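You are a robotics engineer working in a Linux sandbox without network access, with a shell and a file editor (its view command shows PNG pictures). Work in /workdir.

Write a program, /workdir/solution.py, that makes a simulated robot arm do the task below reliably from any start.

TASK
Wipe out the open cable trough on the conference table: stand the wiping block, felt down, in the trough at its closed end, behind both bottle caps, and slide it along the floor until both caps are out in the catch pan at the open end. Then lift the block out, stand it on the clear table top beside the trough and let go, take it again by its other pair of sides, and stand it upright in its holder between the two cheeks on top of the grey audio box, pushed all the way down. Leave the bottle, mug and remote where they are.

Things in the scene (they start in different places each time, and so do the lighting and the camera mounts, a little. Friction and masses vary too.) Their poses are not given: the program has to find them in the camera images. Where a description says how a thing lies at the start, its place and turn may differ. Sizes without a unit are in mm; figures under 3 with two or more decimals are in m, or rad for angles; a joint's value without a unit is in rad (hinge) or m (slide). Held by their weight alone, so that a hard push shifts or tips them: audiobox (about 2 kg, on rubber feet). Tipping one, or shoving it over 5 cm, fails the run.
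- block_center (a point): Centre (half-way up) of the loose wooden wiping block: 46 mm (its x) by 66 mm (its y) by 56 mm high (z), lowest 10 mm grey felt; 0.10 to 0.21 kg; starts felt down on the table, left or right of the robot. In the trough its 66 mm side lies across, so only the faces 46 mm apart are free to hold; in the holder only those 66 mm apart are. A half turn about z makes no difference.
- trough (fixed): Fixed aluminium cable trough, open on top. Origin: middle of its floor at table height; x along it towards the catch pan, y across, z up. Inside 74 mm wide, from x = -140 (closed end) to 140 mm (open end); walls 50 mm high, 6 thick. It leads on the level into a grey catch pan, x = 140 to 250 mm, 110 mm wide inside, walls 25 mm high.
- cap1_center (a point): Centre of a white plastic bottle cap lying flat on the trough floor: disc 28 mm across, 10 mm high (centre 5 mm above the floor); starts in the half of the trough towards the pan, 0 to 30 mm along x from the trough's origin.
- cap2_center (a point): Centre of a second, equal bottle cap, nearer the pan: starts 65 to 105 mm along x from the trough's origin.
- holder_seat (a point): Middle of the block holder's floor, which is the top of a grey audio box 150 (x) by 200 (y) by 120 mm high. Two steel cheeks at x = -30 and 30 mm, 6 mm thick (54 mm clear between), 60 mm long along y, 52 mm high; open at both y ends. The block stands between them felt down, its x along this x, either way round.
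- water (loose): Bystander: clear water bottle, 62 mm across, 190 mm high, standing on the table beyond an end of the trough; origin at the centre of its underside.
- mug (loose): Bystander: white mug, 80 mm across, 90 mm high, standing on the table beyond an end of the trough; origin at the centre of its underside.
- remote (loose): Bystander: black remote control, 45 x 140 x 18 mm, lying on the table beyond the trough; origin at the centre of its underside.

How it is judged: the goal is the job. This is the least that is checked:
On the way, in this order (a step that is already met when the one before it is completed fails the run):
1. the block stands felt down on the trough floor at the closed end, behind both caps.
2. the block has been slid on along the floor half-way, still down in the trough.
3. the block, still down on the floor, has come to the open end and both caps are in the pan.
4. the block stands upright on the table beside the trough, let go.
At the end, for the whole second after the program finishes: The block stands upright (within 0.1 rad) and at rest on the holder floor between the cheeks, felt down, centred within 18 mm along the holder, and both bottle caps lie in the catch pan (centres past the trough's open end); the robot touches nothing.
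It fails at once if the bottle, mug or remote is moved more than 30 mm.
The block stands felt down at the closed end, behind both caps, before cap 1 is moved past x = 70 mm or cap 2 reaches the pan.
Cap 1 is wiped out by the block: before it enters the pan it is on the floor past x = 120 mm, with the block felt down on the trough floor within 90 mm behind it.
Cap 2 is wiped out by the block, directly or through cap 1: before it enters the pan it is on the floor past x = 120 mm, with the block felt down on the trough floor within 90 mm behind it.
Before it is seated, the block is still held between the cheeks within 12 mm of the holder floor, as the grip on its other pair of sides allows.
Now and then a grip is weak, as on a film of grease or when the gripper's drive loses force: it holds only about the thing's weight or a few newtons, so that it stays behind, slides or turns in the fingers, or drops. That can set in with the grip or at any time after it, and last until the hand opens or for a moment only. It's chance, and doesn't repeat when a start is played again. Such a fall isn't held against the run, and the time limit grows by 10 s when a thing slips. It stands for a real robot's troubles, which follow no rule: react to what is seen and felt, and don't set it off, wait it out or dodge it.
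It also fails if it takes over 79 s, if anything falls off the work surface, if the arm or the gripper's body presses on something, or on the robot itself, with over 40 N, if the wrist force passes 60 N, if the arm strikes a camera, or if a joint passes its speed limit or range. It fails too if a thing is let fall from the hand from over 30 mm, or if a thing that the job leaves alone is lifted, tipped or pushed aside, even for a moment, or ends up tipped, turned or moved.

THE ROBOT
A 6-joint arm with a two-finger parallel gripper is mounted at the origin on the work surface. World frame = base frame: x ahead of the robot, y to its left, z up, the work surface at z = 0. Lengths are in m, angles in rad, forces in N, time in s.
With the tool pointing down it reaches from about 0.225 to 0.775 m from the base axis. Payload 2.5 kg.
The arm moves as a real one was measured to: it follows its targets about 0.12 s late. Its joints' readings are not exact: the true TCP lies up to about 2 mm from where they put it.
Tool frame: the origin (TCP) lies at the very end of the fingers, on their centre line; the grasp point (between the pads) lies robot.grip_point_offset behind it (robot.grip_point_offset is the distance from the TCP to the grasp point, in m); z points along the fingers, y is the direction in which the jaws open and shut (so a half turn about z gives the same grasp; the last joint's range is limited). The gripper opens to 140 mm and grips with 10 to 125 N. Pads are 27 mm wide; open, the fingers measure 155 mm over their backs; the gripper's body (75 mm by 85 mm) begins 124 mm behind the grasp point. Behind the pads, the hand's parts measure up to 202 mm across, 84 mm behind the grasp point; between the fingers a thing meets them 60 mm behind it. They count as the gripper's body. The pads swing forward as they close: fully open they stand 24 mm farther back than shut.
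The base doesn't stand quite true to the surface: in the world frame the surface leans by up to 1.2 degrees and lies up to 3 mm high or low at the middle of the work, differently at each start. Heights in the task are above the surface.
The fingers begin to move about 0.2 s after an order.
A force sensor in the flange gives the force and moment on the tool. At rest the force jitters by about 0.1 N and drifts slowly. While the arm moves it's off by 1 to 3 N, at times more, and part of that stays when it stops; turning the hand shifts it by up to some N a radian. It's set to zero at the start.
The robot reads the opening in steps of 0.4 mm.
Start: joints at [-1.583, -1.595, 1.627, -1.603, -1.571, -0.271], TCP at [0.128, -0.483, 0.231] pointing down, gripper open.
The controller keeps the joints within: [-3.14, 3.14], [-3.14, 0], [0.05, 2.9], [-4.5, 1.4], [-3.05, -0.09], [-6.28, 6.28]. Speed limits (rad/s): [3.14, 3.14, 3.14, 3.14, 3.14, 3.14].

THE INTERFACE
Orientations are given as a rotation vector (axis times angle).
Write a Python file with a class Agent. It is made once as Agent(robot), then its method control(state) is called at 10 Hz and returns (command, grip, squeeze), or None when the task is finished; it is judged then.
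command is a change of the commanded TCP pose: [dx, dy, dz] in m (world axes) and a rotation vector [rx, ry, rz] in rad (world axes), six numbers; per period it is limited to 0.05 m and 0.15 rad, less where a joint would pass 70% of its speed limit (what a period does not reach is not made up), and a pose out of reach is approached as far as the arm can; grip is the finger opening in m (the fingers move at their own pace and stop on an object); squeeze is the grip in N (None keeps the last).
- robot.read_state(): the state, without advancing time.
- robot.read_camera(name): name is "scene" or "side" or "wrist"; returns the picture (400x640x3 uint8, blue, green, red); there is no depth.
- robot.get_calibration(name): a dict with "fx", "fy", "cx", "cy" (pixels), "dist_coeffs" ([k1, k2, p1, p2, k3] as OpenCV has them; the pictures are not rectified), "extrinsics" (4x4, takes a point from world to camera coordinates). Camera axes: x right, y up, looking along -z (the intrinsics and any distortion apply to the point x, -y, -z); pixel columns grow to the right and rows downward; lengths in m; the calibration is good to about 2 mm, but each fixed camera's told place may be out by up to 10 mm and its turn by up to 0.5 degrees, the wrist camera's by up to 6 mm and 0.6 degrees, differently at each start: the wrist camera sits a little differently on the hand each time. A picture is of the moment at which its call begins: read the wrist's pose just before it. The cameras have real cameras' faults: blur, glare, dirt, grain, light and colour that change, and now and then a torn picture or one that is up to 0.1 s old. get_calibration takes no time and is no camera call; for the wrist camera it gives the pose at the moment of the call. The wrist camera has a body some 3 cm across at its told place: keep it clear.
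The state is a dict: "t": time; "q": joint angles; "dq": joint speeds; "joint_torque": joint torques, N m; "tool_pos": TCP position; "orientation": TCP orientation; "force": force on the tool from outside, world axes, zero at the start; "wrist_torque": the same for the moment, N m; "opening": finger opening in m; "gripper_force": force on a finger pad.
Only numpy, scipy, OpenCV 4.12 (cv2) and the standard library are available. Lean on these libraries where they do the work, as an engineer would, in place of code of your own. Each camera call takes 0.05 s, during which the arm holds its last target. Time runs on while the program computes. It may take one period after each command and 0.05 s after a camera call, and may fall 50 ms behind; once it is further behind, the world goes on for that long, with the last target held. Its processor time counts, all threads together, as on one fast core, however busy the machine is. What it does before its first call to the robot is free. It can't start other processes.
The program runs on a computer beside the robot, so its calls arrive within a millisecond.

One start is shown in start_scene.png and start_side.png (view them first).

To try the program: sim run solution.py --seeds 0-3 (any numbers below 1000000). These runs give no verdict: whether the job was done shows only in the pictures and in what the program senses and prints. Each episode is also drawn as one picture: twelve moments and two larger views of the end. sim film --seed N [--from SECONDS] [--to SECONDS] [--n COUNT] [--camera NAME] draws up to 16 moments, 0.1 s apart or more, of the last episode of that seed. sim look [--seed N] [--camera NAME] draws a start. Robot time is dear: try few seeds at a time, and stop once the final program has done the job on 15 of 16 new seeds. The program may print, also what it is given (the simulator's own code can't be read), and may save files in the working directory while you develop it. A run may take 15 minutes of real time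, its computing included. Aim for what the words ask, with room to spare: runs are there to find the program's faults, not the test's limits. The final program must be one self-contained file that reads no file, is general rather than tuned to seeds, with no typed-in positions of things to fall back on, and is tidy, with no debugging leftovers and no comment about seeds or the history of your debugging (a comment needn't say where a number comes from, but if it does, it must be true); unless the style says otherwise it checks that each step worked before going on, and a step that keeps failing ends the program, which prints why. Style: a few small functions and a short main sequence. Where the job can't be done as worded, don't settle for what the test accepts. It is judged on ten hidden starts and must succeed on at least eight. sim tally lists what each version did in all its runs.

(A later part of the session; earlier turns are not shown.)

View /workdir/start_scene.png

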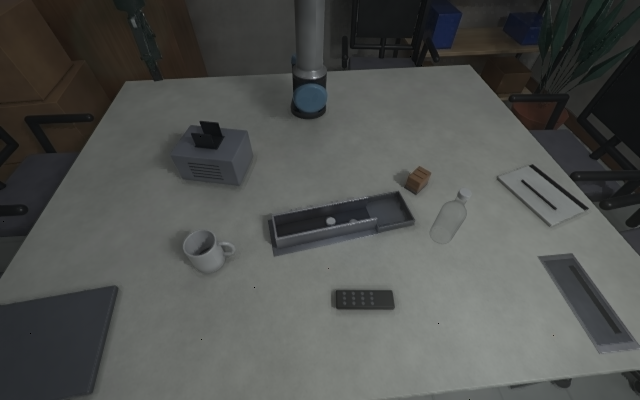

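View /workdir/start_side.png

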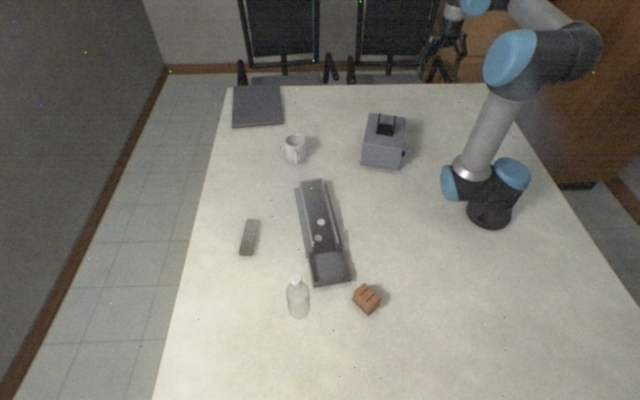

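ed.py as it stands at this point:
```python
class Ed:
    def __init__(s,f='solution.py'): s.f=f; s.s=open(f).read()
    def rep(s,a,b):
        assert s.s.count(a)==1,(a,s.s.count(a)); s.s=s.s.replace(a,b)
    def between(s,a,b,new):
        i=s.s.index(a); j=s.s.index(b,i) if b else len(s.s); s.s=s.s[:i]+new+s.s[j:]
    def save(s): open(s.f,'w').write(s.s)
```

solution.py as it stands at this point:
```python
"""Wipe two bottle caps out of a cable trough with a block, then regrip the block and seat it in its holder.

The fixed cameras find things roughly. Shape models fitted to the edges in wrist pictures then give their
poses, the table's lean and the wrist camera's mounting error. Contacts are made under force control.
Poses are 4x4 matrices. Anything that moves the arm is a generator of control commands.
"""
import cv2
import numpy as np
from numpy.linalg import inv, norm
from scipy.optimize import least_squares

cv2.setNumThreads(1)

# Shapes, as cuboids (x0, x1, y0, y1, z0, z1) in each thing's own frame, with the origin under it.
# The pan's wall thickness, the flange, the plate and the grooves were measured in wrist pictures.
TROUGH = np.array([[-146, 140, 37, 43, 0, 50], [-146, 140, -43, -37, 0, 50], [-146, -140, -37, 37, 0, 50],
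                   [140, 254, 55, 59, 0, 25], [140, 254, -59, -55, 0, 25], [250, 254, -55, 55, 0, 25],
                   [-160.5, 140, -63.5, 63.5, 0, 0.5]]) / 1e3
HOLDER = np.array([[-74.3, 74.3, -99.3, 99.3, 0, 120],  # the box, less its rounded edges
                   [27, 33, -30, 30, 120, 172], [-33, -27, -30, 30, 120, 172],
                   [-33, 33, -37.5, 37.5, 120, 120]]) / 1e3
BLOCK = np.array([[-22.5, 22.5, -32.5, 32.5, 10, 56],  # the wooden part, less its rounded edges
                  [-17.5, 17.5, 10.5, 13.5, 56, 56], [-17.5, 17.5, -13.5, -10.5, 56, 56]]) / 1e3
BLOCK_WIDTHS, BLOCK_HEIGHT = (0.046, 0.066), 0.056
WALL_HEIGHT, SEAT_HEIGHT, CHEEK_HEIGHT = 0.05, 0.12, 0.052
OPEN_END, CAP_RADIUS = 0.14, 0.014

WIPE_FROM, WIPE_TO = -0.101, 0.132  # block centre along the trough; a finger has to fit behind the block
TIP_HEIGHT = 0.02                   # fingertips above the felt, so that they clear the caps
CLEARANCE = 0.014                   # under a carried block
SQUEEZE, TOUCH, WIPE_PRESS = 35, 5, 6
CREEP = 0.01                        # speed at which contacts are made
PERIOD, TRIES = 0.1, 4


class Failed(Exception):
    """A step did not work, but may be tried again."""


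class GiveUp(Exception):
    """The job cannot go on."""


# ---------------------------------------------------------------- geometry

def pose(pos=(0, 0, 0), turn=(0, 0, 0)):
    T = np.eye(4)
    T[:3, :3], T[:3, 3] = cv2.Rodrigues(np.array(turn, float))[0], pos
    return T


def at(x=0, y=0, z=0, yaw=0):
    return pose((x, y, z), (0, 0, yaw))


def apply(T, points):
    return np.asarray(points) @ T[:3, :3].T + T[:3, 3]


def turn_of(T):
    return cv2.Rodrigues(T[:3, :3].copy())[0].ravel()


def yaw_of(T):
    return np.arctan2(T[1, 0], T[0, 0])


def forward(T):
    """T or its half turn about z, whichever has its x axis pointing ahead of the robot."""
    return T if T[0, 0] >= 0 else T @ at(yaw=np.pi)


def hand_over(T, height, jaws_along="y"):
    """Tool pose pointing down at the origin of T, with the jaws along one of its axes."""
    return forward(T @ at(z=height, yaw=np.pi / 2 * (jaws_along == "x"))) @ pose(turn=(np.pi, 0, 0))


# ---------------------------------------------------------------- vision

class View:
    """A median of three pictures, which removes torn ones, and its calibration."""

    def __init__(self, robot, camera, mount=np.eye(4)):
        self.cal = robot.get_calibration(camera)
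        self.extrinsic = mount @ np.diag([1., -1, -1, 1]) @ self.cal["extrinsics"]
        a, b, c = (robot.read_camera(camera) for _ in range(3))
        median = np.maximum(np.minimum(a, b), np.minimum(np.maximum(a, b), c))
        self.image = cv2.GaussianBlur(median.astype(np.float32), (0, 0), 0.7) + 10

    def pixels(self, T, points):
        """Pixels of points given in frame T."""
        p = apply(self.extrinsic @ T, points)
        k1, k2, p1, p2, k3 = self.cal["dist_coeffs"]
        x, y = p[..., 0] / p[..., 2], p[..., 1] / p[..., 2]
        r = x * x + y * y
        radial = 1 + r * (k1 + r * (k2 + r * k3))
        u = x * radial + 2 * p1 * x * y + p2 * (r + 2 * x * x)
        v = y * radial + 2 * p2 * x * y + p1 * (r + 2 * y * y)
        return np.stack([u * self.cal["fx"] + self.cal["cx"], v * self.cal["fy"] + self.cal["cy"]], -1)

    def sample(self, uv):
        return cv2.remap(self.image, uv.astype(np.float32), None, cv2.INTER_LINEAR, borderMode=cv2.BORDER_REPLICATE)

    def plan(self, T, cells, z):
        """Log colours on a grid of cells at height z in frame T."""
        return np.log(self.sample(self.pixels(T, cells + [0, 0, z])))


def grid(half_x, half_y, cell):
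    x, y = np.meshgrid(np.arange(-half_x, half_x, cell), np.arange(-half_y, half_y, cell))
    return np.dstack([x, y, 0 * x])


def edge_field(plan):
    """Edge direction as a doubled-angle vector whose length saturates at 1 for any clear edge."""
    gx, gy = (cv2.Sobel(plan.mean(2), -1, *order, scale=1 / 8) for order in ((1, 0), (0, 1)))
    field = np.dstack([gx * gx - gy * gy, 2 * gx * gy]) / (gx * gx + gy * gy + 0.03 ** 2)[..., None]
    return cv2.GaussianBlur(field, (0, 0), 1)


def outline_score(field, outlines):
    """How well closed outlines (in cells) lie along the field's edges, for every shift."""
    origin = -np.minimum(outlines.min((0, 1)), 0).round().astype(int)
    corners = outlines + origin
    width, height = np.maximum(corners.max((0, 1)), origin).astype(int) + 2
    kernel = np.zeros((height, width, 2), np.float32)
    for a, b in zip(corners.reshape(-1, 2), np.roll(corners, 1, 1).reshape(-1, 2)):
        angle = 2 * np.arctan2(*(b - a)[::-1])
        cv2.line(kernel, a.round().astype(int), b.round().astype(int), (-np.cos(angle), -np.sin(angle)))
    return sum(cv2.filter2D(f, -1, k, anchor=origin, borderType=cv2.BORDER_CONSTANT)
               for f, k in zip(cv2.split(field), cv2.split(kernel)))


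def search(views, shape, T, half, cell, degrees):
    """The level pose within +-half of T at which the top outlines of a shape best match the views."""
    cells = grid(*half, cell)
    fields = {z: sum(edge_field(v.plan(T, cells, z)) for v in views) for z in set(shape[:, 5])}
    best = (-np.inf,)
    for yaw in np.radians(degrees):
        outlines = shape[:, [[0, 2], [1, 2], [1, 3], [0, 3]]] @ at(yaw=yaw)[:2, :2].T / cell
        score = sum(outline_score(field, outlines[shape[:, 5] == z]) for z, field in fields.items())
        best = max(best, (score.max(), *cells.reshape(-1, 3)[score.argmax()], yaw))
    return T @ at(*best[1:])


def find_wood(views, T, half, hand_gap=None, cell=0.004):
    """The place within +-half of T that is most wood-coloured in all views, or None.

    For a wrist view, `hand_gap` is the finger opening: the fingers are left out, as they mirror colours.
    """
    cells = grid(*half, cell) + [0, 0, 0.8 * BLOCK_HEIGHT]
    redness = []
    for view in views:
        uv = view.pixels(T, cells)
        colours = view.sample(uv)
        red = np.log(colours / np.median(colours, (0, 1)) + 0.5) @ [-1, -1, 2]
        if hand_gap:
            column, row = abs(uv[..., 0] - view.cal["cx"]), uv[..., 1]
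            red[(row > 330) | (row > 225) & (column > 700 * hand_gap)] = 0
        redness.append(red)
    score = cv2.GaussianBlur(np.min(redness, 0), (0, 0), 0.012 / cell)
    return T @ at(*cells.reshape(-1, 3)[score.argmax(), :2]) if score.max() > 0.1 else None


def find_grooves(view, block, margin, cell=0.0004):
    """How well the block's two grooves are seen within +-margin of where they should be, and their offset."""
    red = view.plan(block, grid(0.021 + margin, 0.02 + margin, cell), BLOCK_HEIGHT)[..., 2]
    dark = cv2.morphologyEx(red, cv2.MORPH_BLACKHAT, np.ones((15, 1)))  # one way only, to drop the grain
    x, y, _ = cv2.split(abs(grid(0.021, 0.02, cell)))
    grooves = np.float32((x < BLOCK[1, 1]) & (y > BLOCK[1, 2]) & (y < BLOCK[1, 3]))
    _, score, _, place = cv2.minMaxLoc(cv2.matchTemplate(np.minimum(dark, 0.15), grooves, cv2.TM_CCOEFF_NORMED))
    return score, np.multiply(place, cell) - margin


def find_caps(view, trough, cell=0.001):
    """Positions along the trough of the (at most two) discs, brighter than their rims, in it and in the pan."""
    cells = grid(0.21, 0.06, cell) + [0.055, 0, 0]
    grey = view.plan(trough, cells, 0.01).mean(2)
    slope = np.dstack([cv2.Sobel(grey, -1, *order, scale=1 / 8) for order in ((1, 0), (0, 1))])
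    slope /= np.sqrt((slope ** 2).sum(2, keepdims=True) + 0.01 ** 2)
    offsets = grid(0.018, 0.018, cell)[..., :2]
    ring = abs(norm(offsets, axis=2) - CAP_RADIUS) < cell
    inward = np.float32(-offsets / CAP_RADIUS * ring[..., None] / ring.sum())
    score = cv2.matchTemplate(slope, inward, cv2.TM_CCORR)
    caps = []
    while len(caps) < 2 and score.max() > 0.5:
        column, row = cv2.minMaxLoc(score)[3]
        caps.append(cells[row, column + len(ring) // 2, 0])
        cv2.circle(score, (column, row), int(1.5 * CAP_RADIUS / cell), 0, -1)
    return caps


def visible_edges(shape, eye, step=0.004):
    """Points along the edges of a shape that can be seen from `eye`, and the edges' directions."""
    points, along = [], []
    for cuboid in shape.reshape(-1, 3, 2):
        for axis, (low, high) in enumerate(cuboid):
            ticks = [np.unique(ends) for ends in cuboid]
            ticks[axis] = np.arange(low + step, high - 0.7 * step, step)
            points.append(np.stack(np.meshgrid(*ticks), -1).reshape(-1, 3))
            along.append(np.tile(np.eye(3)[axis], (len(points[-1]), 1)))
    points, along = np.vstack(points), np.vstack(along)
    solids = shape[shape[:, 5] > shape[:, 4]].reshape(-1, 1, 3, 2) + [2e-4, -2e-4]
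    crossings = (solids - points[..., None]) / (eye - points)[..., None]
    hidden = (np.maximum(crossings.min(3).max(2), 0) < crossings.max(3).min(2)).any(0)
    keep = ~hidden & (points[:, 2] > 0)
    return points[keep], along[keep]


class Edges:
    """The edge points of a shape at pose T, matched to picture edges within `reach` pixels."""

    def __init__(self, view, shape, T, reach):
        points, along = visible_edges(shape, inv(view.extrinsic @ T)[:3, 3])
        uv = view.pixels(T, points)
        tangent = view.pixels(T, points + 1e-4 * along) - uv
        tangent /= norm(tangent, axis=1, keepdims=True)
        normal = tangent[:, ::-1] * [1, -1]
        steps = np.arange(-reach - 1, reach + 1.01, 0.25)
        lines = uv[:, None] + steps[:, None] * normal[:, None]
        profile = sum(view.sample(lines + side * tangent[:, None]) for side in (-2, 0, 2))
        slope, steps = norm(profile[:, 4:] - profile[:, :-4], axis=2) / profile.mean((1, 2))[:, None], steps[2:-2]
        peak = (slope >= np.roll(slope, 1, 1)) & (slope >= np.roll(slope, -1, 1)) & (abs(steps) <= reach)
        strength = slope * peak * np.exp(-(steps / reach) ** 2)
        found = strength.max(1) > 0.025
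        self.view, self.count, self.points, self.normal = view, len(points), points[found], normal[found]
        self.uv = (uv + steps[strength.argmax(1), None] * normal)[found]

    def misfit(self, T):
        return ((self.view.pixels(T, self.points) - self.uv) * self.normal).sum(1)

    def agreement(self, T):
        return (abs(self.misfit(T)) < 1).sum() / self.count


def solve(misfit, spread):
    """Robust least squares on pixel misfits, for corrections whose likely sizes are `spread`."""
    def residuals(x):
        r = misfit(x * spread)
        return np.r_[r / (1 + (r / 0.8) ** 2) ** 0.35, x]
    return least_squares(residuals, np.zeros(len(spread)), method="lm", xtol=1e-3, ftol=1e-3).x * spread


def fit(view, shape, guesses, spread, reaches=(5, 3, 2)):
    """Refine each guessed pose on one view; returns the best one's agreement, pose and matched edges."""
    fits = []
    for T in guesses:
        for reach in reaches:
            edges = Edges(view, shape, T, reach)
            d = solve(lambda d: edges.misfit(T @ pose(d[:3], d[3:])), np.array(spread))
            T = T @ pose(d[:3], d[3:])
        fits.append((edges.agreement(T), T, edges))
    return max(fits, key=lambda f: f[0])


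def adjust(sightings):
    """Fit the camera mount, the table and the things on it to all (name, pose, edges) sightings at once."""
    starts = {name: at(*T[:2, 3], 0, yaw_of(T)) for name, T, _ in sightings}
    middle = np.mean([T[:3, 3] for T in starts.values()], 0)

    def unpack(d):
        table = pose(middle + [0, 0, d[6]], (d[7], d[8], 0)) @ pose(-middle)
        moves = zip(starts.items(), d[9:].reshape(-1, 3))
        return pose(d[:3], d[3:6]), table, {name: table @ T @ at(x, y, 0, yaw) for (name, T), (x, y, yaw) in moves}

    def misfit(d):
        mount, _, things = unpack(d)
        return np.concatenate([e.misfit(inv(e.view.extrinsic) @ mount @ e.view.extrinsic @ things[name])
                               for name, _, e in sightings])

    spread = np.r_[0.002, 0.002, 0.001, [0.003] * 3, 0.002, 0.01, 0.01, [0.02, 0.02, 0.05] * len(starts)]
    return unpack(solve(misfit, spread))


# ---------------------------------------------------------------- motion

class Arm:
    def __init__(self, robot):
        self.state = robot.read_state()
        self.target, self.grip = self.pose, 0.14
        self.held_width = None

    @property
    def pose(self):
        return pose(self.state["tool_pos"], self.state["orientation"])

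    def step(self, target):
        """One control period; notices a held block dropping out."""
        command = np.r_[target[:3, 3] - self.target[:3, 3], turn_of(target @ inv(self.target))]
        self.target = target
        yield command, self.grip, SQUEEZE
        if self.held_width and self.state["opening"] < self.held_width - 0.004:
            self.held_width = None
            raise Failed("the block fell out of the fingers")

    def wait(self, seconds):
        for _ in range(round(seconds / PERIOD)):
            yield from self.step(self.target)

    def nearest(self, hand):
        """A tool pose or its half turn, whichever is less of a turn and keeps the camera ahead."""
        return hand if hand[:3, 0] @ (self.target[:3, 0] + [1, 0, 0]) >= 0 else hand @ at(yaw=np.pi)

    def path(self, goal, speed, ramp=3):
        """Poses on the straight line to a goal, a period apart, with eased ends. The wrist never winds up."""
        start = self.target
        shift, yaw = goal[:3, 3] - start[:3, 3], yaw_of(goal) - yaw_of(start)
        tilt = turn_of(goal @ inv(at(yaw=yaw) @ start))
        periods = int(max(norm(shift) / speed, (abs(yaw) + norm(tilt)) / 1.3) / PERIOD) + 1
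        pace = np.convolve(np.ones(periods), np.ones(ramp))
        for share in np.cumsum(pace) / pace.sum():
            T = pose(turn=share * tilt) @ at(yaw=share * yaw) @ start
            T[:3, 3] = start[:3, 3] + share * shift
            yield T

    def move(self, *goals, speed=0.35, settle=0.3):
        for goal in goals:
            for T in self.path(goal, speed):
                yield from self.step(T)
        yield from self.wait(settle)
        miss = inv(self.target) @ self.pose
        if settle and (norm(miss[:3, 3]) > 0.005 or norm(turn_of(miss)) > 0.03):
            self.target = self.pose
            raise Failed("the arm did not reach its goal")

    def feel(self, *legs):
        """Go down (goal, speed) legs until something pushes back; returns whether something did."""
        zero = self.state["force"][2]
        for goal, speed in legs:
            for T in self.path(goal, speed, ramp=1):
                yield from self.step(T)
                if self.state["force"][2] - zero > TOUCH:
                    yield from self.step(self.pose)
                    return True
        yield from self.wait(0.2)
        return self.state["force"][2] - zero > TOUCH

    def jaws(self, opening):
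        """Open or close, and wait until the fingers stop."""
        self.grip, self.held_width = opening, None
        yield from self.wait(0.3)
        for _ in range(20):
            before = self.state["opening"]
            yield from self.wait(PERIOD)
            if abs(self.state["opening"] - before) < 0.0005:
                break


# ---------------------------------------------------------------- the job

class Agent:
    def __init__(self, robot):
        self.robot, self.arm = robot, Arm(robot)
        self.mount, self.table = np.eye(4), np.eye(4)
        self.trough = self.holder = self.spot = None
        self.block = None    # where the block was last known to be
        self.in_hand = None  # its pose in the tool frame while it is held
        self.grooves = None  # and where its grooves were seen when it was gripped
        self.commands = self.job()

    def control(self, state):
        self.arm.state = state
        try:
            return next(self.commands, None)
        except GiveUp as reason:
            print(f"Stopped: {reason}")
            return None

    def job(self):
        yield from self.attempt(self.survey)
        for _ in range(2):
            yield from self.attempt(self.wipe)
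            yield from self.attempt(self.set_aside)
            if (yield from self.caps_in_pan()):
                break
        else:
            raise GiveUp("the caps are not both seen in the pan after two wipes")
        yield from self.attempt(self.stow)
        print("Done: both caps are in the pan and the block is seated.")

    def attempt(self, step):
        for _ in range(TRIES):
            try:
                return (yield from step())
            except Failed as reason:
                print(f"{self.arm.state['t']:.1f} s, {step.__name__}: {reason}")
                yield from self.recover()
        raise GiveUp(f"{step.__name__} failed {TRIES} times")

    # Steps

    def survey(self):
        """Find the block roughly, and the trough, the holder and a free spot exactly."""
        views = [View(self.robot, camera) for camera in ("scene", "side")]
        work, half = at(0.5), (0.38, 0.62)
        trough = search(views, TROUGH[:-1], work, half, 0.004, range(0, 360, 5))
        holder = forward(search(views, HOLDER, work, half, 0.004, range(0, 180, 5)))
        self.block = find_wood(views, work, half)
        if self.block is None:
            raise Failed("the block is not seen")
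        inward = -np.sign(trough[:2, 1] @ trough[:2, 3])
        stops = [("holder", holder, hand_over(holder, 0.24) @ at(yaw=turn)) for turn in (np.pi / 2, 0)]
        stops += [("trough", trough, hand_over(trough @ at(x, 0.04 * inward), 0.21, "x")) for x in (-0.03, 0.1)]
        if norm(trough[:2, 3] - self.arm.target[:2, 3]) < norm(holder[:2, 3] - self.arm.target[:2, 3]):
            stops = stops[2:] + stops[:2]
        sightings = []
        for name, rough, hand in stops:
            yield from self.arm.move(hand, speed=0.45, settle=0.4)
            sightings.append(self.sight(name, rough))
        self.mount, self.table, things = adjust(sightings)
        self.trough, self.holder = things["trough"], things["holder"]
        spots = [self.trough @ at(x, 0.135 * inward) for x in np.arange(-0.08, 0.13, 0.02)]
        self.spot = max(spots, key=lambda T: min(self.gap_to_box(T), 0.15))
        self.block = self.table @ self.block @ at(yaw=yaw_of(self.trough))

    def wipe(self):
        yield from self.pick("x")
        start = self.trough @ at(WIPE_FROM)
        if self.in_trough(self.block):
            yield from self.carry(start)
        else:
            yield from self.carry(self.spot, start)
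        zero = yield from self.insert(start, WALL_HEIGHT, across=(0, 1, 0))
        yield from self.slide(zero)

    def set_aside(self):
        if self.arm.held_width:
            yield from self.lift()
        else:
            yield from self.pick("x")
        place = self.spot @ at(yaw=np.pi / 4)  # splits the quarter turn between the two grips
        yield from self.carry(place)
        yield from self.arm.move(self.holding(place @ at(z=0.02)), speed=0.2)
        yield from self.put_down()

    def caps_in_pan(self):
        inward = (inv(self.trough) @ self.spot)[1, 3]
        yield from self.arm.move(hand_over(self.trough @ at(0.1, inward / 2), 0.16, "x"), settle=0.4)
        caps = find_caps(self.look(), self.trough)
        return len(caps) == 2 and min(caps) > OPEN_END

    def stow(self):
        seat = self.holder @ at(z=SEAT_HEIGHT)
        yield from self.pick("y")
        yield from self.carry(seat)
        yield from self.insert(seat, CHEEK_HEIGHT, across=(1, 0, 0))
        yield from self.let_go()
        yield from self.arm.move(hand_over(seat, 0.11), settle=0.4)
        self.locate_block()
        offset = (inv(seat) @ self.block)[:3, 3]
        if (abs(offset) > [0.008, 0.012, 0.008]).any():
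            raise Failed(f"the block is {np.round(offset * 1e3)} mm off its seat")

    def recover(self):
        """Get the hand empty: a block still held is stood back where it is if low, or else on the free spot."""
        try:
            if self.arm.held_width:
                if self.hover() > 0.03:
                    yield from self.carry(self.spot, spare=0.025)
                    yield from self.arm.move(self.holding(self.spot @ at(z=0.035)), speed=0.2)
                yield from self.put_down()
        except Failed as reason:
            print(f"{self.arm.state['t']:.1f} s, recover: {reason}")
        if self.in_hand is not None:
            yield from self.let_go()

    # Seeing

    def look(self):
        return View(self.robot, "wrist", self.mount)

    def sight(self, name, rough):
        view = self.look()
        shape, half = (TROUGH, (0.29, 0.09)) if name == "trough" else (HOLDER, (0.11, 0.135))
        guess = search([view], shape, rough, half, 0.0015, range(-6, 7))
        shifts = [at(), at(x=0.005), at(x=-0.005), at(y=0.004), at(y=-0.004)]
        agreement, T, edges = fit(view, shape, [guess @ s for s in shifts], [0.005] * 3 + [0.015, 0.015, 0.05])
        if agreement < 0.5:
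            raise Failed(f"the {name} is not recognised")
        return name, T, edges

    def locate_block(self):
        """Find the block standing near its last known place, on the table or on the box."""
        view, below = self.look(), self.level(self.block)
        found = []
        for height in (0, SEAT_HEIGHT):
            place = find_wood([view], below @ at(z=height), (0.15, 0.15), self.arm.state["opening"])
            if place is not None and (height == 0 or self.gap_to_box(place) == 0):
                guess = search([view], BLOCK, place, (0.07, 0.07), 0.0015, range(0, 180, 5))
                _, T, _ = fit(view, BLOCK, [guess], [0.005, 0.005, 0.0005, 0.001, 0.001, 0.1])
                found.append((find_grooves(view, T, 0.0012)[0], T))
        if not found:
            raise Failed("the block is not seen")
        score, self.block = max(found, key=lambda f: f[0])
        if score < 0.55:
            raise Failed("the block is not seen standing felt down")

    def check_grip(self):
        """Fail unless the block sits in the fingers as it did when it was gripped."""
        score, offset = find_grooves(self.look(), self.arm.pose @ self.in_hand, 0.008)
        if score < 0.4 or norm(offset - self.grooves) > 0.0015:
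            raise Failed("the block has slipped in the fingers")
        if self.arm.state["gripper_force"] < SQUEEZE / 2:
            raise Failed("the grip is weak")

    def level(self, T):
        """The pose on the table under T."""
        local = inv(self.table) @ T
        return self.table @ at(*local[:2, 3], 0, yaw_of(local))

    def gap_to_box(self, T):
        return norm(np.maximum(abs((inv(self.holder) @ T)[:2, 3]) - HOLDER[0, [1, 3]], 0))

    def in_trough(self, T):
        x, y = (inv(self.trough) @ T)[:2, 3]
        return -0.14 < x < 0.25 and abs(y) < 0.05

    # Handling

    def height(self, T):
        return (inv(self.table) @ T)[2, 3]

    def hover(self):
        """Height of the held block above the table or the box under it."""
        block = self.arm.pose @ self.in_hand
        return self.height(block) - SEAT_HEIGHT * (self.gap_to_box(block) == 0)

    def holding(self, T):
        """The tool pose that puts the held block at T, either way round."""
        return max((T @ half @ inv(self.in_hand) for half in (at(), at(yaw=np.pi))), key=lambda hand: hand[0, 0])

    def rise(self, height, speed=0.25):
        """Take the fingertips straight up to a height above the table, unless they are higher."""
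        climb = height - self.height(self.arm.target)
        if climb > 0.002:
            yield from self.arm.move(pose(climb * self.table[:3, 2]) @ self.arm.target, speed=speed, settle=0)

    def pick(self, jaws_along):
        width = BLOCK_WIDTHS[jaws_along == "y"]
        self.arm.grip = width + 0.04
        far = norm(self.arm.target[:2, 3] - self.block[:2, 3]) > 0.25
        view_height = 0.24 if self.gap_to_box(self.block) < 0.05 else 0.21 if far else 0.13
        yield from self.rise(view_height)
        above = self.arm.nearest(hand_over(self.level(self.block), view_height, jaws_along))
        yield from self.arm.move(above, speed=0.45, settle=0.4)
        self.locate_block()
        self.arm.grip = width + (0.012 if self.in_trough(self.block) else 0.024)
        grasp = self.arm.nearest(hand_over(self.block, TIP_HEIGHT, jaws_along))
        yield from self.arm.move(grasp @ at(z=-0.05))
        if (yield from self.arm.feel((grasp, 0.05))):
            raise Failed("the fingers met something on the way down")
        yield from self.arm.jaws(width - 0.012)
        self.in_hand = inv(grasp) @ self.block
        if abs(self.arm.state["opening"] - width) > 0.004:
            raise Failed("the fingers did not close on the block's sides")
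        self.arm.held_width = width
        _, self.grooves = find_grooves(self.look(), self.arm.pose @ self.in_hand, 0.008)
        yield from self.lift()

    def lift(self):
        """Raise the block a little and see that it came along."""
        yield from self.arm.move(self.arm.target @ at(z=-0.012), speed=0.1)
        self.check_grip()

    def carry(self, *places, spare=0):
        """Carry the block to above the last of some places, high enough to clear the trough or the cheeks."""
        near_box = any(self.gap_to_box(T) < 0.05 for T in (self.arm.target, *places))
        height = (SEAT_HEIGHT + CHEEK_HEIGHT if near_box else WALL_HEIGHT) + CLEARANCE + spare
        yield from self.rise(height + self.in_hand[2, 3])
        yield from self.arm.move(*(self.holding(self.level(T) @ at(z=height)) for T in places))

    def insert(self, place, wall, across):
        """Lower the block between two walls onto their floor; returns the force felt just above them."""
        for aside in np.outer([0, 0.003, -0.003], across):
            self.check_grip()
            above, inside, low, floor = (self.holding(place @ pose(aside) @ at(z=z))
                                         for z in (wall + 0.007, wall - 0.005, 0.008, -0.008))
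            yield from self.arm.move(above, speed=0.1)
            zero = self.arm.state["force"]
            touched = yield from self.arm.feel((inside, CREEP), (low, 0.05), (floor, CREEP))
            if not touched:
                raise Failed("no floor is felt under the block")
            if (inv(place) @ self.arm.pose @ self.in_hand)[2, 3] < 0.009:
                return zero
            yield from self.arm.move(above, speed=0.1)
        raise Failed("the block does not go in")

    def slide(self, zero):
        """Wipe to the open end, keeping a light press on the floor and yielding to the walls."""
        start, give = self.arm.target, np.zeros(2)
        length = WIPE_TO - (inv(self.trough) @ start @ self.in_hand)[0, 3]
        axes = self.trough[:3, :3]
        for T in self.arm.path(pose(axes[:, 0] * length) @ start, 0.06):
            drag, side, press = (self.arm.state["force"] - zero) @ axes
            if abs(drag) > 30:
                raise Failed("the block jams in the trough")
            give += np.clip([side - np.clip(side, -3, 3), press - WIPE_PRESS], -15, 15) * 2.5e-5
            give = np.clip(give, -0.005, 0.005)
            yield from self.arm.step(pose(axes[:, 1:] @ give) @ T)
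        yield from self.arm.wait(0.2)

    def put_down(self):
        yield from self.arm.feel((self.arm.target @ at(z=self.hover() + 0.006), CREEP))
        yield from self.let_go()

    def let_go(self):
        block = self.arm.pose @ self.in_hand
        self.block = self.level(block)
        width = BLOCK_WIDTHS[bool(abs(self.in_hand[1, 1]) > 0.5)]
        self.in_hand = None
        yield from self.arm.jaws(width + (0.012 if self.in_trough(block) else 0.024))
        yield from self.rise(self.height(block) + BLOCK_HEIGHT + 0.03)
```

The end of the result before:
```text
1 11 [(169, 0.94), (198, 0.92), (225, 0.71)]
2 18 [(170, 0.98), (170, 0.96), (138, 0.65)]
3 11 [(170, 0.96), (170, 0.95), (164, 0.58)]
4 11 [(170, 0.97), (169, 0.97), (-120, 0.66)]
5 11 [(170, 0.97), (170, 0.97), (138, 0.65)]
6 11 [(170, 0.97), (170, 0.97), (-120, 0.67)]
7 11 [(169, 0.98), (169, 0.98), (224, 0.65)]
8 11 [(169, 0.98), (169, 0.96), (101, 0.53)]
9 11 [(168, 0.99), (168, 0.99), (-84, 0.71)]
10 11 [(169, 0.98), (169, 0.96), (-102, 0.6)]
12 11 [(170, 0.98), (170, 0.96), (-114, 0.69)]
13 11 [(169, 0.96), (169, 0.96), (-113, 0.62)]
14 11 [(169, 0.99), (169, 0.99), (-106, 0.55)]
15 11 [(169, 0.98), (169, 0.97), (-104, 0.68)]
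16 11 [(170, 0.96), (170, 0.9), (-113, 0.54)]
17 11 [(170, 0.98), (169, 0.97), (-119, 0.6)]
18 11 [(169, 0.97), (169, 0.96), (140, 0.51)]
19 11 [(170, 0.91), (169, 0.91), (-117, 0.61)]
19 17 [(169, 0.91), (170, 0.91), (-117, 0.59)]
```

```bash
cd /workdir; python3 - <<'E'
from ed import Ed
e=Ed()
e.rep("score.max() > 0.5:\n        column","score.max() > 0.65:\n        column")
e.rep('''        periods = int(max(norm(shift) / speed, (abs(yaw) + norm(tilt)) / 1.3) / PERIOD) + 1
''','''        swing = np.arctan2(goal[1, 3], goal[0, 3]) - np.arctan2(start[1, 3], start[0, 3])
        seconds = max(norm(shift) / speed, (abs(yaw) + norm(tilt)) / 1.3, abs(yaw - swing) / 1.6)
        periods = int(seconds / PERIOD) + 1
''')
e.rep("norm(miss[:3, 3]) > 0.005 or norm(turn_of(miss)) > 0.03","norm(miss[:3, 3]) > 0.002 or norm(turn_of(miss)) > 0.015")
e.rep("if (yield from self.caps_in_pan()):","if (yield from self.attempt(self.caps_in_pan)):")
e.rep('''        if self.arm.state["gripper_force"] < SQUEEZE / 2:
            raise Failed("the grip is weak")
''','')
e.rep('''speed=0.1)
        self.check_grip()

    def carry''','''speed=0.1)
        self.check_grip()
        if self.arm.state["gripper_force"] < SQUEEZE / 2:
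            raise Failed("the grip is weak")

    def carry''')
e.rep('''        if not found:
            raise Failed("the block is not seen")
''','''        if not found:
            self.find_block_roughly(self.fixed_views())
            raise Failed("the block is not under the hand")
''')
e.rep('''        views = [View(self.robot, camera) for camera in ("scene", "side")]
        work, half = at(0.5), (0.38, 0.62)
        trough = search(views, TROUGH[:-1], work, half, 0.004, range(0, 360, 5))
        holder = forward(search(views, HOLDER, work, half, 0.004, range(0, 180, 5)))
        self.block = find_wood(views, work, half)
        if self.block is None:
            raise Failed("the block is not seen")
''','''        views = self.fixed_views()
        trough = search(views, TROUGH[:-1], at(WORK_AHEAD), WORK_HALF, 0.004, range(0, 360, 5))
        holder = forward(search(views, HOLDER, at(WORK_AHEAD), WORK_HALF, 0.004, range(0, 180, 5)))
        self.find_block_roughly(views)
''')
e.rep('''    def sight(self''','''    def fixed_views(self):
        return [View(self.robot, camera) for camera in ("scene", "side")]

    def find_block_roughly(self, views):
        place = find_wood(views, at(WORK_AHEAD), WORK_HALF)
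        if place is None:
            raise Failed("the block is not seen")
        self.block = place

    def sight(self''')
e.rep("WIPE_FROM, WIPE_TO =","WORK_AHEAD, WORK_HALF = 0.5, (0.38, 0.62)  # middle and half size of the searched part of the table\nWIPE_FROM, WIPE_TO =")
e.rep('''        yield from self.arm.move(grasp @ at(z=-0.05))
        if (yield from self.arm.feel((grasp, 0.05))):''','''        yield from self.arm.move(grasp @ at(z=-0.05))
        if (yield from self.arm.feel((grasp, 1.5 * CREEP if self.near_walls(self.block) else 0.05))):''')
e.rep('''    def in_trough(self, T):
        x, y = (inv(self.trough) @ T)[:2, 3]
        return -0.14 < x < 0.25 and abs(y) < 0.05
''','''    def in_trough(self, T, margin=0):
        x, y = (inv(self.trough) @ T)[:2, 3]
        return -0.14 - margin < x < 0.25 + margin and abs(y) < 0.05 + margin

    def near_walls(self, T):
        return self.in_trough(T, 0.055) or self.gap_to_box(T) < 0.055
''')
e.save()
E
sed -n 1,45p solution.py; sed -n '/- motion/,$p' solution.py; wc solution.py
```

```text
"""Wipe two bottle caps out of a cable trough with a block, then regrip the block and seat it in its holder.

The fixed cameras find things roughly. Shape models fitted to the edges in wrist pictures then give their
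poses, the table's lean and the wrist camera's mounting error. Contacts are made under force control.
Poses are 4x4 matrices. Anything that moves the arm is a generator of control commands.
"""
import cv2
import numpy as np
from numpy.linalg import inv, norm
from scipy.optimize import least_squares

cv2.setNumThreads(1)

# Shapes, as cuboids (x0, x1, y0, y1, z0, z1) in each thing's own frame, with the origin under it.
# The pan's wall thickness, the flange, the plate and the grooves were measured in wrist pictures.
TROUGH = np.array([[-146, 140, 37, 43, 0, 50], [-146, 140, -43, -37, 0, 50], [-146, -140, -37, 37, 0, 50],
                   [140, 254, 55, 59, 0, 25], [140, 254, -59, -55, 0, 25], [250, 254, -55, 55, 0, 25],
                   [-160.5, 140, -63.5, 63.5, 0, 0.5]]) / 1e3
HOLDER = np.array([[-74.3, 74.3, -99.3, 99.3, 0, 120],  # the box, less its rounded edges
                   [27, 33, -30, 30, 120, 172], [-33, -27, -30, 30, 120, 172],
                   [-33, 33, -37.5, 37.5, 120, 120]]) / 1e3
BLOCK = np.array([[-22.5, 22.5, -32.5, 32.5, 10, 56],  # the wooden part, less its rounded edges
                  [-17.5, 17.5, 10.5, 13.5, 56, 56], [-17.5, 17.5, -13.5, -10.5, 56, 56]]) / 1e3
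BLOCK_WIDTHS, BLOCK_HEIGHT = (0.046, 0.066), 0.056
WALL_HEIGHT, SEAT_HEIGHT, CHEEK_HEIGHT = 0.05, 0.12, 0.052
OPEN_END, CAP_RADIUS = 0.14, 0.014

WORK_AHEAD, WORK_HALF = 0.5, (0.38, 0.62)  # middle and half size of the searched part of the table
WIPE_FROM, WIPE_TO = -0.101, 0.132  # block centre along the trough; a finger has to fit behind the block
TIP_HEIGHT = 0.02                   # fingertips above the felt, so that they clear the caps
CLEARANCE = 0.014                   # under a carried block
SQUEEZE, TOUCH, WIPE_PRESS = 35, 5, 6
CREEP = 0.01                        # speed at which contacts are made
PERIOD, TRIES = 0.1, 4


class Failed(Exception):
    """A step did not work, but may be tried again."""


class GiveUp(Exception):
    """The job cannot go on."""


# ---------------------------------------------------------------- geometry
# ---------------------------------------------------------------- motion

class Arm:
    def __init__(self, robot):
        self.state = robot.read_state()
        self.target, self.grip = self.pose, 0.14
        self.held_width = None

    @property
    def pose(self):
        return pose(self.state["tool_pos"], self.state["orientation"])

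    def step(self, target):
        """One control period; notices a held block dropping out."""
        command = np.r_[target[:3, 3] - self.target[:3, 3], turn_of(target @ inv(self.target))]
        self.target = target
        yield command, self.grip, SQUEEZE
        if self.held_width and self.state["opening"] < self.held_width - 0.004:
            self.held_width = None
            raise Failed("the block fell out of the fingers")

    def wait(self, seconds):
        for _ in range(round(seconds / PERIOD)):
            yield from self.step(self.target)

    def nearest(self, hand):
        """A tool pose or its half turn, whichever is less of a turn and keeps the camera ahead."""
        return hand if hand[:3, 0] @ (self.target[:3, 0] + [1, 0, 0]) >= 0 else hand @ at(yaw=np.pi)

    def path(self, goal, speed, ramp=3):
        """Poses on the straight line to a goal, a period apart, with eased ends. The wrist never winds up."""
        start = self.target
        shift, yaw = goal[:3, 3] - start[:3, 3], yaw_of(goal) - yaw_of(start)
        tilt = turn_of(goal @ inv(at(yaw=yaw) @ start))
        swing = np.arctan2(goal[1, 3], goal[0, 3]) - np.arctan2(start[1, 3], start[0, 3])
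        seconds = max(norm(shift) / speed, (abs(yaw) + norm(tilt)) / 1.3, abs(yaw - swing) / 1.6)
        periods = int(seconds / PERIOD) + 1
        pace = np.convolve(np.ones(periods), np.ones(ramp))
        for share in np.cumsum(pace) / pace.sum():
            T = pose(turn=share * tilt) @ at(yaw=share * yaw) @ start
            T[:3, 3] = start[:3, 3] + share * shift
            yield T

    def move(self, *goals, speed=0.35, settle=0.3):
        for goal in goals:
            for T in self.path(goal, speed):
                yield from self.step(T)
        yield from self.wait(settle)
        miss = inv(self.target) @ self.pose
        if settle and (norm(miss[:3, 3]) > 0.002 or norm(turn_of(miss)) > 0.015):
            self.target = self.pose
            raise Failed("the arm did not reach its goal")

    def feel(self, *legs):
        """Go down (goal, speed) legs until something pushes back; returns whether something did."""
        zero = self.state["force"][2]
        for goal, speed in legs:
            for T in self.path(goal, speed, ramp=1):
                yield from self.step(T)
                if self.state["force"][2] - zero > TOUCH:
                    yield from self.step(self.pose)
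                    return True
        yield from self.wait(0.2)
        return self.state["force"][2] - zero > TOUCH

    def jaws(self, opening):
        """Open or close, and wait until the fingers stop."""
        self.grip, self.held_width = opening, None
        yield from self.wait(0.3)
        for _ in range(20):
            before = self.state["opening"]
            yield from self.wait(PERIOD)
            if abs(self.state["opening"] - before) < 0.0005:
                break


# ---------------------------------------------------------------- the job

class Agent:
    def __init__(self, robot):
        self.robot, self.arm = robot, Arm(robot)
        self.mount, self.table = np.eye(4), np.eye(4)
        self.trough = self.holder = self.spot = None
        self.block = None    # where the block was last known to be
        self.in_hand = None  # its pose in the tool frame while it is held
        self.grooves = None  # and where its grooves were seen when it was gripped
        self.commands = self.job()

    def control(self, state):
        self.arm.state = state
        try:
            return next(self.commands, None)
        except GiveUp as reason:
            print(f"Stopped: {reason}")
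            return None

    def job(self):
        yield from self.attempt(self.survey)
        for _ in range(2):
            yield from self.attempt(self.wipe)
            yield from self.attempt(self.set_aside)
            if (yield from self.attempt(self.caps_in_pan)):
                break
        else:
            raise GiveUp("the caps are not both seen in the pan after two wipes")
        yield from self.attempt(self.stow)
        print("Done: both caps are in the pan and the block is seated.")

    def attempt(self, step):
        for _ in range(TRIES):
            try:
                return (yield from step())
            except Failed as reason:
                print(f"{self.arm.state['t']:.1f} s, {step.__name__}: {reason}")
                yield from self.recover()
        raise GiveUp(f"{step.__name__} failed {TRIES} times")

    # Steps

    def survey(self):
        """Find the block roughly, and the trough, the holder and a free spot exactly."""
        views = self.fixed_views()
        trough = search(views, TROUGH[:-1], at(WORK_AHEAD), WORK_HALF, 0.004, range(0, 360, 5))
        holder = forward(search(views, HOLDER, at(WORK_AHEAD), WORK_HALF, 0.004, range(0, 180, 5)))
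        self.find_block_roughly(views)
        inward = -np.sign(trough[:2, 1] @ trough[:2, 3])
        stops = [("holder", holder, hand_over(holder, 0.24) @ at(yaw=turn)) for turn in (np.pi / 2, 0)]
        stops += [("trough", trough, hand_over(trough @ at(x, 0.04 * inward), 0.21, "x")) for x in (-0.03, 0.1)]
        if norm(trough[:2, 3] - self.arm.target[:2, 3]) < norm(holder[:2, 3] - self.arm.target[:2, 3]):
            stops = stops[2:] + stops[:2]
        sightings = []
        for name, rough, hand in stops:
            yield from self.arm.move(hand, speed=0.45, settle=0.4)
            sightings.append(self.sight(name, rough))
        self.mount, self.table, things = adjust(sightings)
        self.trough, self.holder = things["trough"], things["holder"]
        spots = [self.trough @ at(x, 0.135 * inward) for x in np.arange(-0.08, 0.13, 0.02)]
        self.spot = max(spots, key=lambda T: min(self.gap_to_box(T), 0.15))
        self.block = self.table @ self.block @ at(yaw=yaw_of(self.trough))

    def wipe(self):
        yield from self.pick("x")
        start = self.trough @ at(WIPE_FROM)
        if self.in_trough(self.block):
            yield from self.carry(start)
        else:
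            yield from self.carry(self.spot, start)
        zero = yield from self.insert(start, WALL_HEIGHT, across=(0, 1, 0))
        yield from self.slide(zero)

    def set_aside(self):
        if self.arm.held_width:
            yield from self.lift()
        else:
            yield from self.pick("x")
        place = self.spot @ at(yaw=np.pi / 4)  # splits the quarter turn between the two grips
        yield from self.carry(place)
        yield from self.arm.move(self.holding(place @ at(z=0.02)), speed=0.2)
        yield from self.put_down()

    def caps_in_pan(self):
        inward = (inv(self.trough) @ self.spot)[1, 3]
        yield from self.arm.move(hand_over(self.trough @ at(0.1, inward / 2), 0.16, "x"), settle=0.4)
        caps = find_caps(self.look(), self.trough)
        return len(caps) == 2 and min(caps) > OPEN_END

    def stow(self):
        seat = self.holder @ at(z=SEAT_HEIGHT)
        yield from self.pick("y")
        yield from self.carry(seat)
        yield from self.insert(seat, CHEEK_HEIGHT, across=(1, 0, 0))
        yield from self.let_go()
        yield from self.arm.move(hand_over(seat, 0.11), settle=0.4)
        self.locate_block()
        offset = (inv(seat) @ self.block)[:3, 3]
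        if (abs(offset) > [0.008, 0.012, 0.008]).any():
            raise Failed(f"the block is {np.round(offset * 1e3)} mm off its seat")

    def recover(self):
        """Get the hand empty: a block still held is stood back where it is if low, or else on the free spot."""
        try:
            if self.arm.held_width:
                if self.hover() > 0.03:
                    yield from self.carry(self.spot, spare=0.025)
                    yield from self.arm.move(self.holding(self.spot @ at(z=0.035)), speed=0.2)
                yield from self.put_down()
        except Failed as reason:
            print(f"{self.arm.state['t']:.1f} s, recover: {reason}")
        if self.in_hand is not None:
            yield from self.let_go()

    # Seeing

    def look(self):
        return View(self.robot, "wrist", self.mount)

    def fixed_views(self):
        return [View(self.robot, camera) for camera in ("scene", "side")]

    def find_block_roughly(self, views):
        place = find_wood(views, at(WORK_AHEAD), WORK_HALF)
        if place is None:
            raise Failed("the block is not seen")
        self.block = place

    def sight(self, name, rough):
        view = self.look()
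        shape, half = (TROUGH, (0.29, 0.09)) if name == "trough" else (HOLDER, (0.11, 0.135))
        guess = search([view], shape, rough, half, 0.0015, range(-6, 7))
        shifts = [at(), at(x=0.005), at(x=-0.005), at(y=0.004), at(y=-0.004)]
        agreement, T, edges = fit(view, shape, [guess @ s for s in shifts], [0.005] * 3 + [0.015, 0.015, 0.05])
        if agreement < 0.5:
            raise Failed(f"the {name} is not recognised")
        return name, T, edges

    def locate_block(self):
        """Find the block standing near its last known place, on the table or on the box."""
        view, below = self.look(), self.level(self.block)
        found = []
        for height in (0, SEAT_HEIGHT):
            place = find_wood([view], below @ at(z=height), (0.15, 0.15), self.arm.state["opening"])
            if place is not None and (height == 0 or self.gap_to_box(place) == 0):
                guess = search([view], BLOCK, place, (0.07, 0.07), 0.0015, range(0, 180, 5))
                _, T, _ = fit(view, BLOCK, [guess], [0.005, 0.005, 0.0005, 0.001, 0.001, 0.1])
                found.append((find_grooves(view, T, 0.0012)[0], T))
        if not found:
            self.find_block_roughly(self.fixed_views())
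            raise Failed("the block is not under the hand")
        score, self.block = max(found, key=lambda f: f[0])
        if score < 0.55:
            raise Failed("the block is not seen standing felt down")

    def check_grip(self):
        """Fail unless the block sits in the fingers as it did when it was gripped."""
        score, offset = find_grooves(self.look(), self.arm.pose @ self.in_hand, 0.008)
        if score < 0.4 or norm(offset - self.grooves) > 0.0015:
            raise Failed("the block has slipped in the fingers")

    def level(self, T):
        """The pose on the table under T."""
        local = inv(self.table) @ T
        return self.table @ at(*local[:2, 3], 0, yaw_of(local))

    def gap_to_box(self, T):
        return norm(np.maximum(abs((inv(self.holder) @ T)[:2, 3]) - HOLDER[0, [1, 3]], 0))

    def in_trough(self, T, margin=0):
        x, y = (inv(self.trough) @ T)[:2, 3]
        return -0.14 - margin < x < 0.25 + margin and abs(y) < 0.05 + margin

    def near_walls(self, T):
        return self.in_trough(T, 0.055) or self.gap_to_box(T) < 0.055

    # Handling

    def height(self, T):
        return (inv(self.table) @ T)[2, 3]

    def hover(self):
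        """Height of the held block above the table or the box under it."""
        block = self.arm.pose @ self.in_hand
        return self.height(block) - SEAT_HEIGHT * (self.gap_to_box(block) == 0)

    def holding(self, T):
        """The tool pose that puts the held block at T, either way round."""
        return max((T @ half @ inv(self.in_hand) for half in (at(), at(yaw=np.pi))), key=lambda hand: hand[0, 0])

    def rise(self, height, speed=0.25):
        """Take the fingertips straight up to a height above the table, unless they are higher."""
        climb = height - self.height(self.arm.target)
        if climb > 0.002:
            yield from self.arm.move(pose(climb * self.table[:3, 2]) @ self.arm.target, speed=speed, settle=0)

    def pick(self, jaws_along):
        width = BLOCK_WIDTHS[jaws_along == "y"]
        self.arm.grip = width + 0.04
        far = norm(self.arm.target[:2, 3] - self.block[:2, 3]) > 0.25
        view_height = 0.24 if self.gap_to_box(self.block) < 0.05 else 0.21 if far else 0.13
        yield from self.rise(view_height)
        above = self.arm.nearest(hand_over(self.level(self.block), view_height, jaws_along))
        yield from self.arm.move(above, speed=0.45, settle=0.4)
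        self.locate_block()
        self.arm.grip = width + (0.012 if self.in_trough(self.block) else 0.024)
        grasp = self.arm.nearest(hand_over(self.block, TIP_HEIGHT, jaws_along))
        yield from self.arm.move(grasp @ at(z=-0.05))
        if (yield from self.arm.feel((grasp, 1.5 * CREEP if self.near_walls(self.block) else 0.05))):
            raise Failed("the fingers met something on the way down")
        yield from self.arm.jaws(width - 0.012)
        self.in_hand = inv(grasp) @ self.block
        if abs(self.arm.state["opening"] - width) > 0.004:
            raise Failed("the fingers did not close on the block's sides")
        self.arm.held_width = width
        _, self.grooves = find_grooves(self.look(), self.arm.pose @ self.in_hand, 0.008)
        yield from self.lift()

    def lift(self):
        """Raise the block a little and see that it came along."""
        yield from self.arm.move(self.arm.target @ at(z=-0.012), speed=0.1)
        self.check_grip()
        if self.arm.state["gripper_force"] < SQUEEZE / 2:
            raise Failed("the grip is weak")

    def carry(self, *places, spare=0):
        """Carry the block to above the last of some places, high enough to clear the trough or the cheeks."""
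        near_box = any(self.gap_to_box(T) < 0.05 for T in (self.arm.target, *places))
        height = (SEAT_HEIGHT + CHEEK_HEIGHT if near_box else WALL_HEIGHT) + CLEARANCE + spare
        yield from self.rise(height + self.in_hand[2, 3])
        yield from self.arm.move(*(self.holding(self.level(T) @ at(z=height)) for T in places))

    def insert(self, place, wall, across):
        """Lower the block between two walls onto their floor; returns the force felt just above them."""
        for aside in np.outer([0, 0.003, -0.003], across):
            self.check_grip()
            above, inside, low, floor = (self.holding(place @ pose(aside) @ at(z=z))
                                         for z in (wall + 0.007, wall - 0.005, 0.008, -0.008))
            yield from self.arm.move(above, speed=0.1)
            zero = self.arm.state["force"]
            touched = yield from self.arm.feel((inside, CREEP), (low, 0.05), (floor, CREEP))
            if not touched:
                raise Failed("no floor is felt under the block")
            if (inv(place) @ self.arm.pose @ self.in_hand)[2, 3] < 0.009:
                return zero
            yield from self.arm.move(above, speed=0.1)
        raise Failed("the block does not go in")

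    def slide(self, zero):
        """Wipe to the open end, keeping a light press on the floor and yielding to the walls."""
        start, give = self.arm.target, np.zeros(2)
        length = WIPE_TO - (inv(self.trough) @ start @ self.in_hand)[0, 3]
        axes = self.trough[:3, :3]
        for T in self.arm.path(pose(axes[:, 0] * length) @ start, 0.06):
            drag, side, press = (self.arm.state["force"] - zero) @ axes
            if abs(drag) > 30:
                raise Failed("the block jams in the trough")
            give += np.clip([side - np.clip(side, -3, 3), press - WIPE_PRESS], -15, 15) * 2.5e-5
            give = np.clip(give, -0.005, 0.005)
            yield from self.arm.step(pose(axes[:, 1:] @ give) @ T)
        yield from self.arm.wait(0.2)

    def put_down(self):
        yield from self.arm.feel((self.arm.target @ at(z=self.hover() + 0.006), CREEP))
        yield from self.let_go()

    def let_go(self):
        block = self.arm.pose @ self.in_hand
        self.block = self.level(block)
        width = BLOCK_WIDTHS[bool(abs(self.in_hand[1, 1]) > 0.5)]
        self.in_hand = None
        yield from self.arm.jaws(width + (0.012 if self.in_trough(block) else 0.024))
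        yield from self.rise(self.height(block) + BLOCK_HEIGHT + 0.03)
  625  3604 29239 solution.py
```

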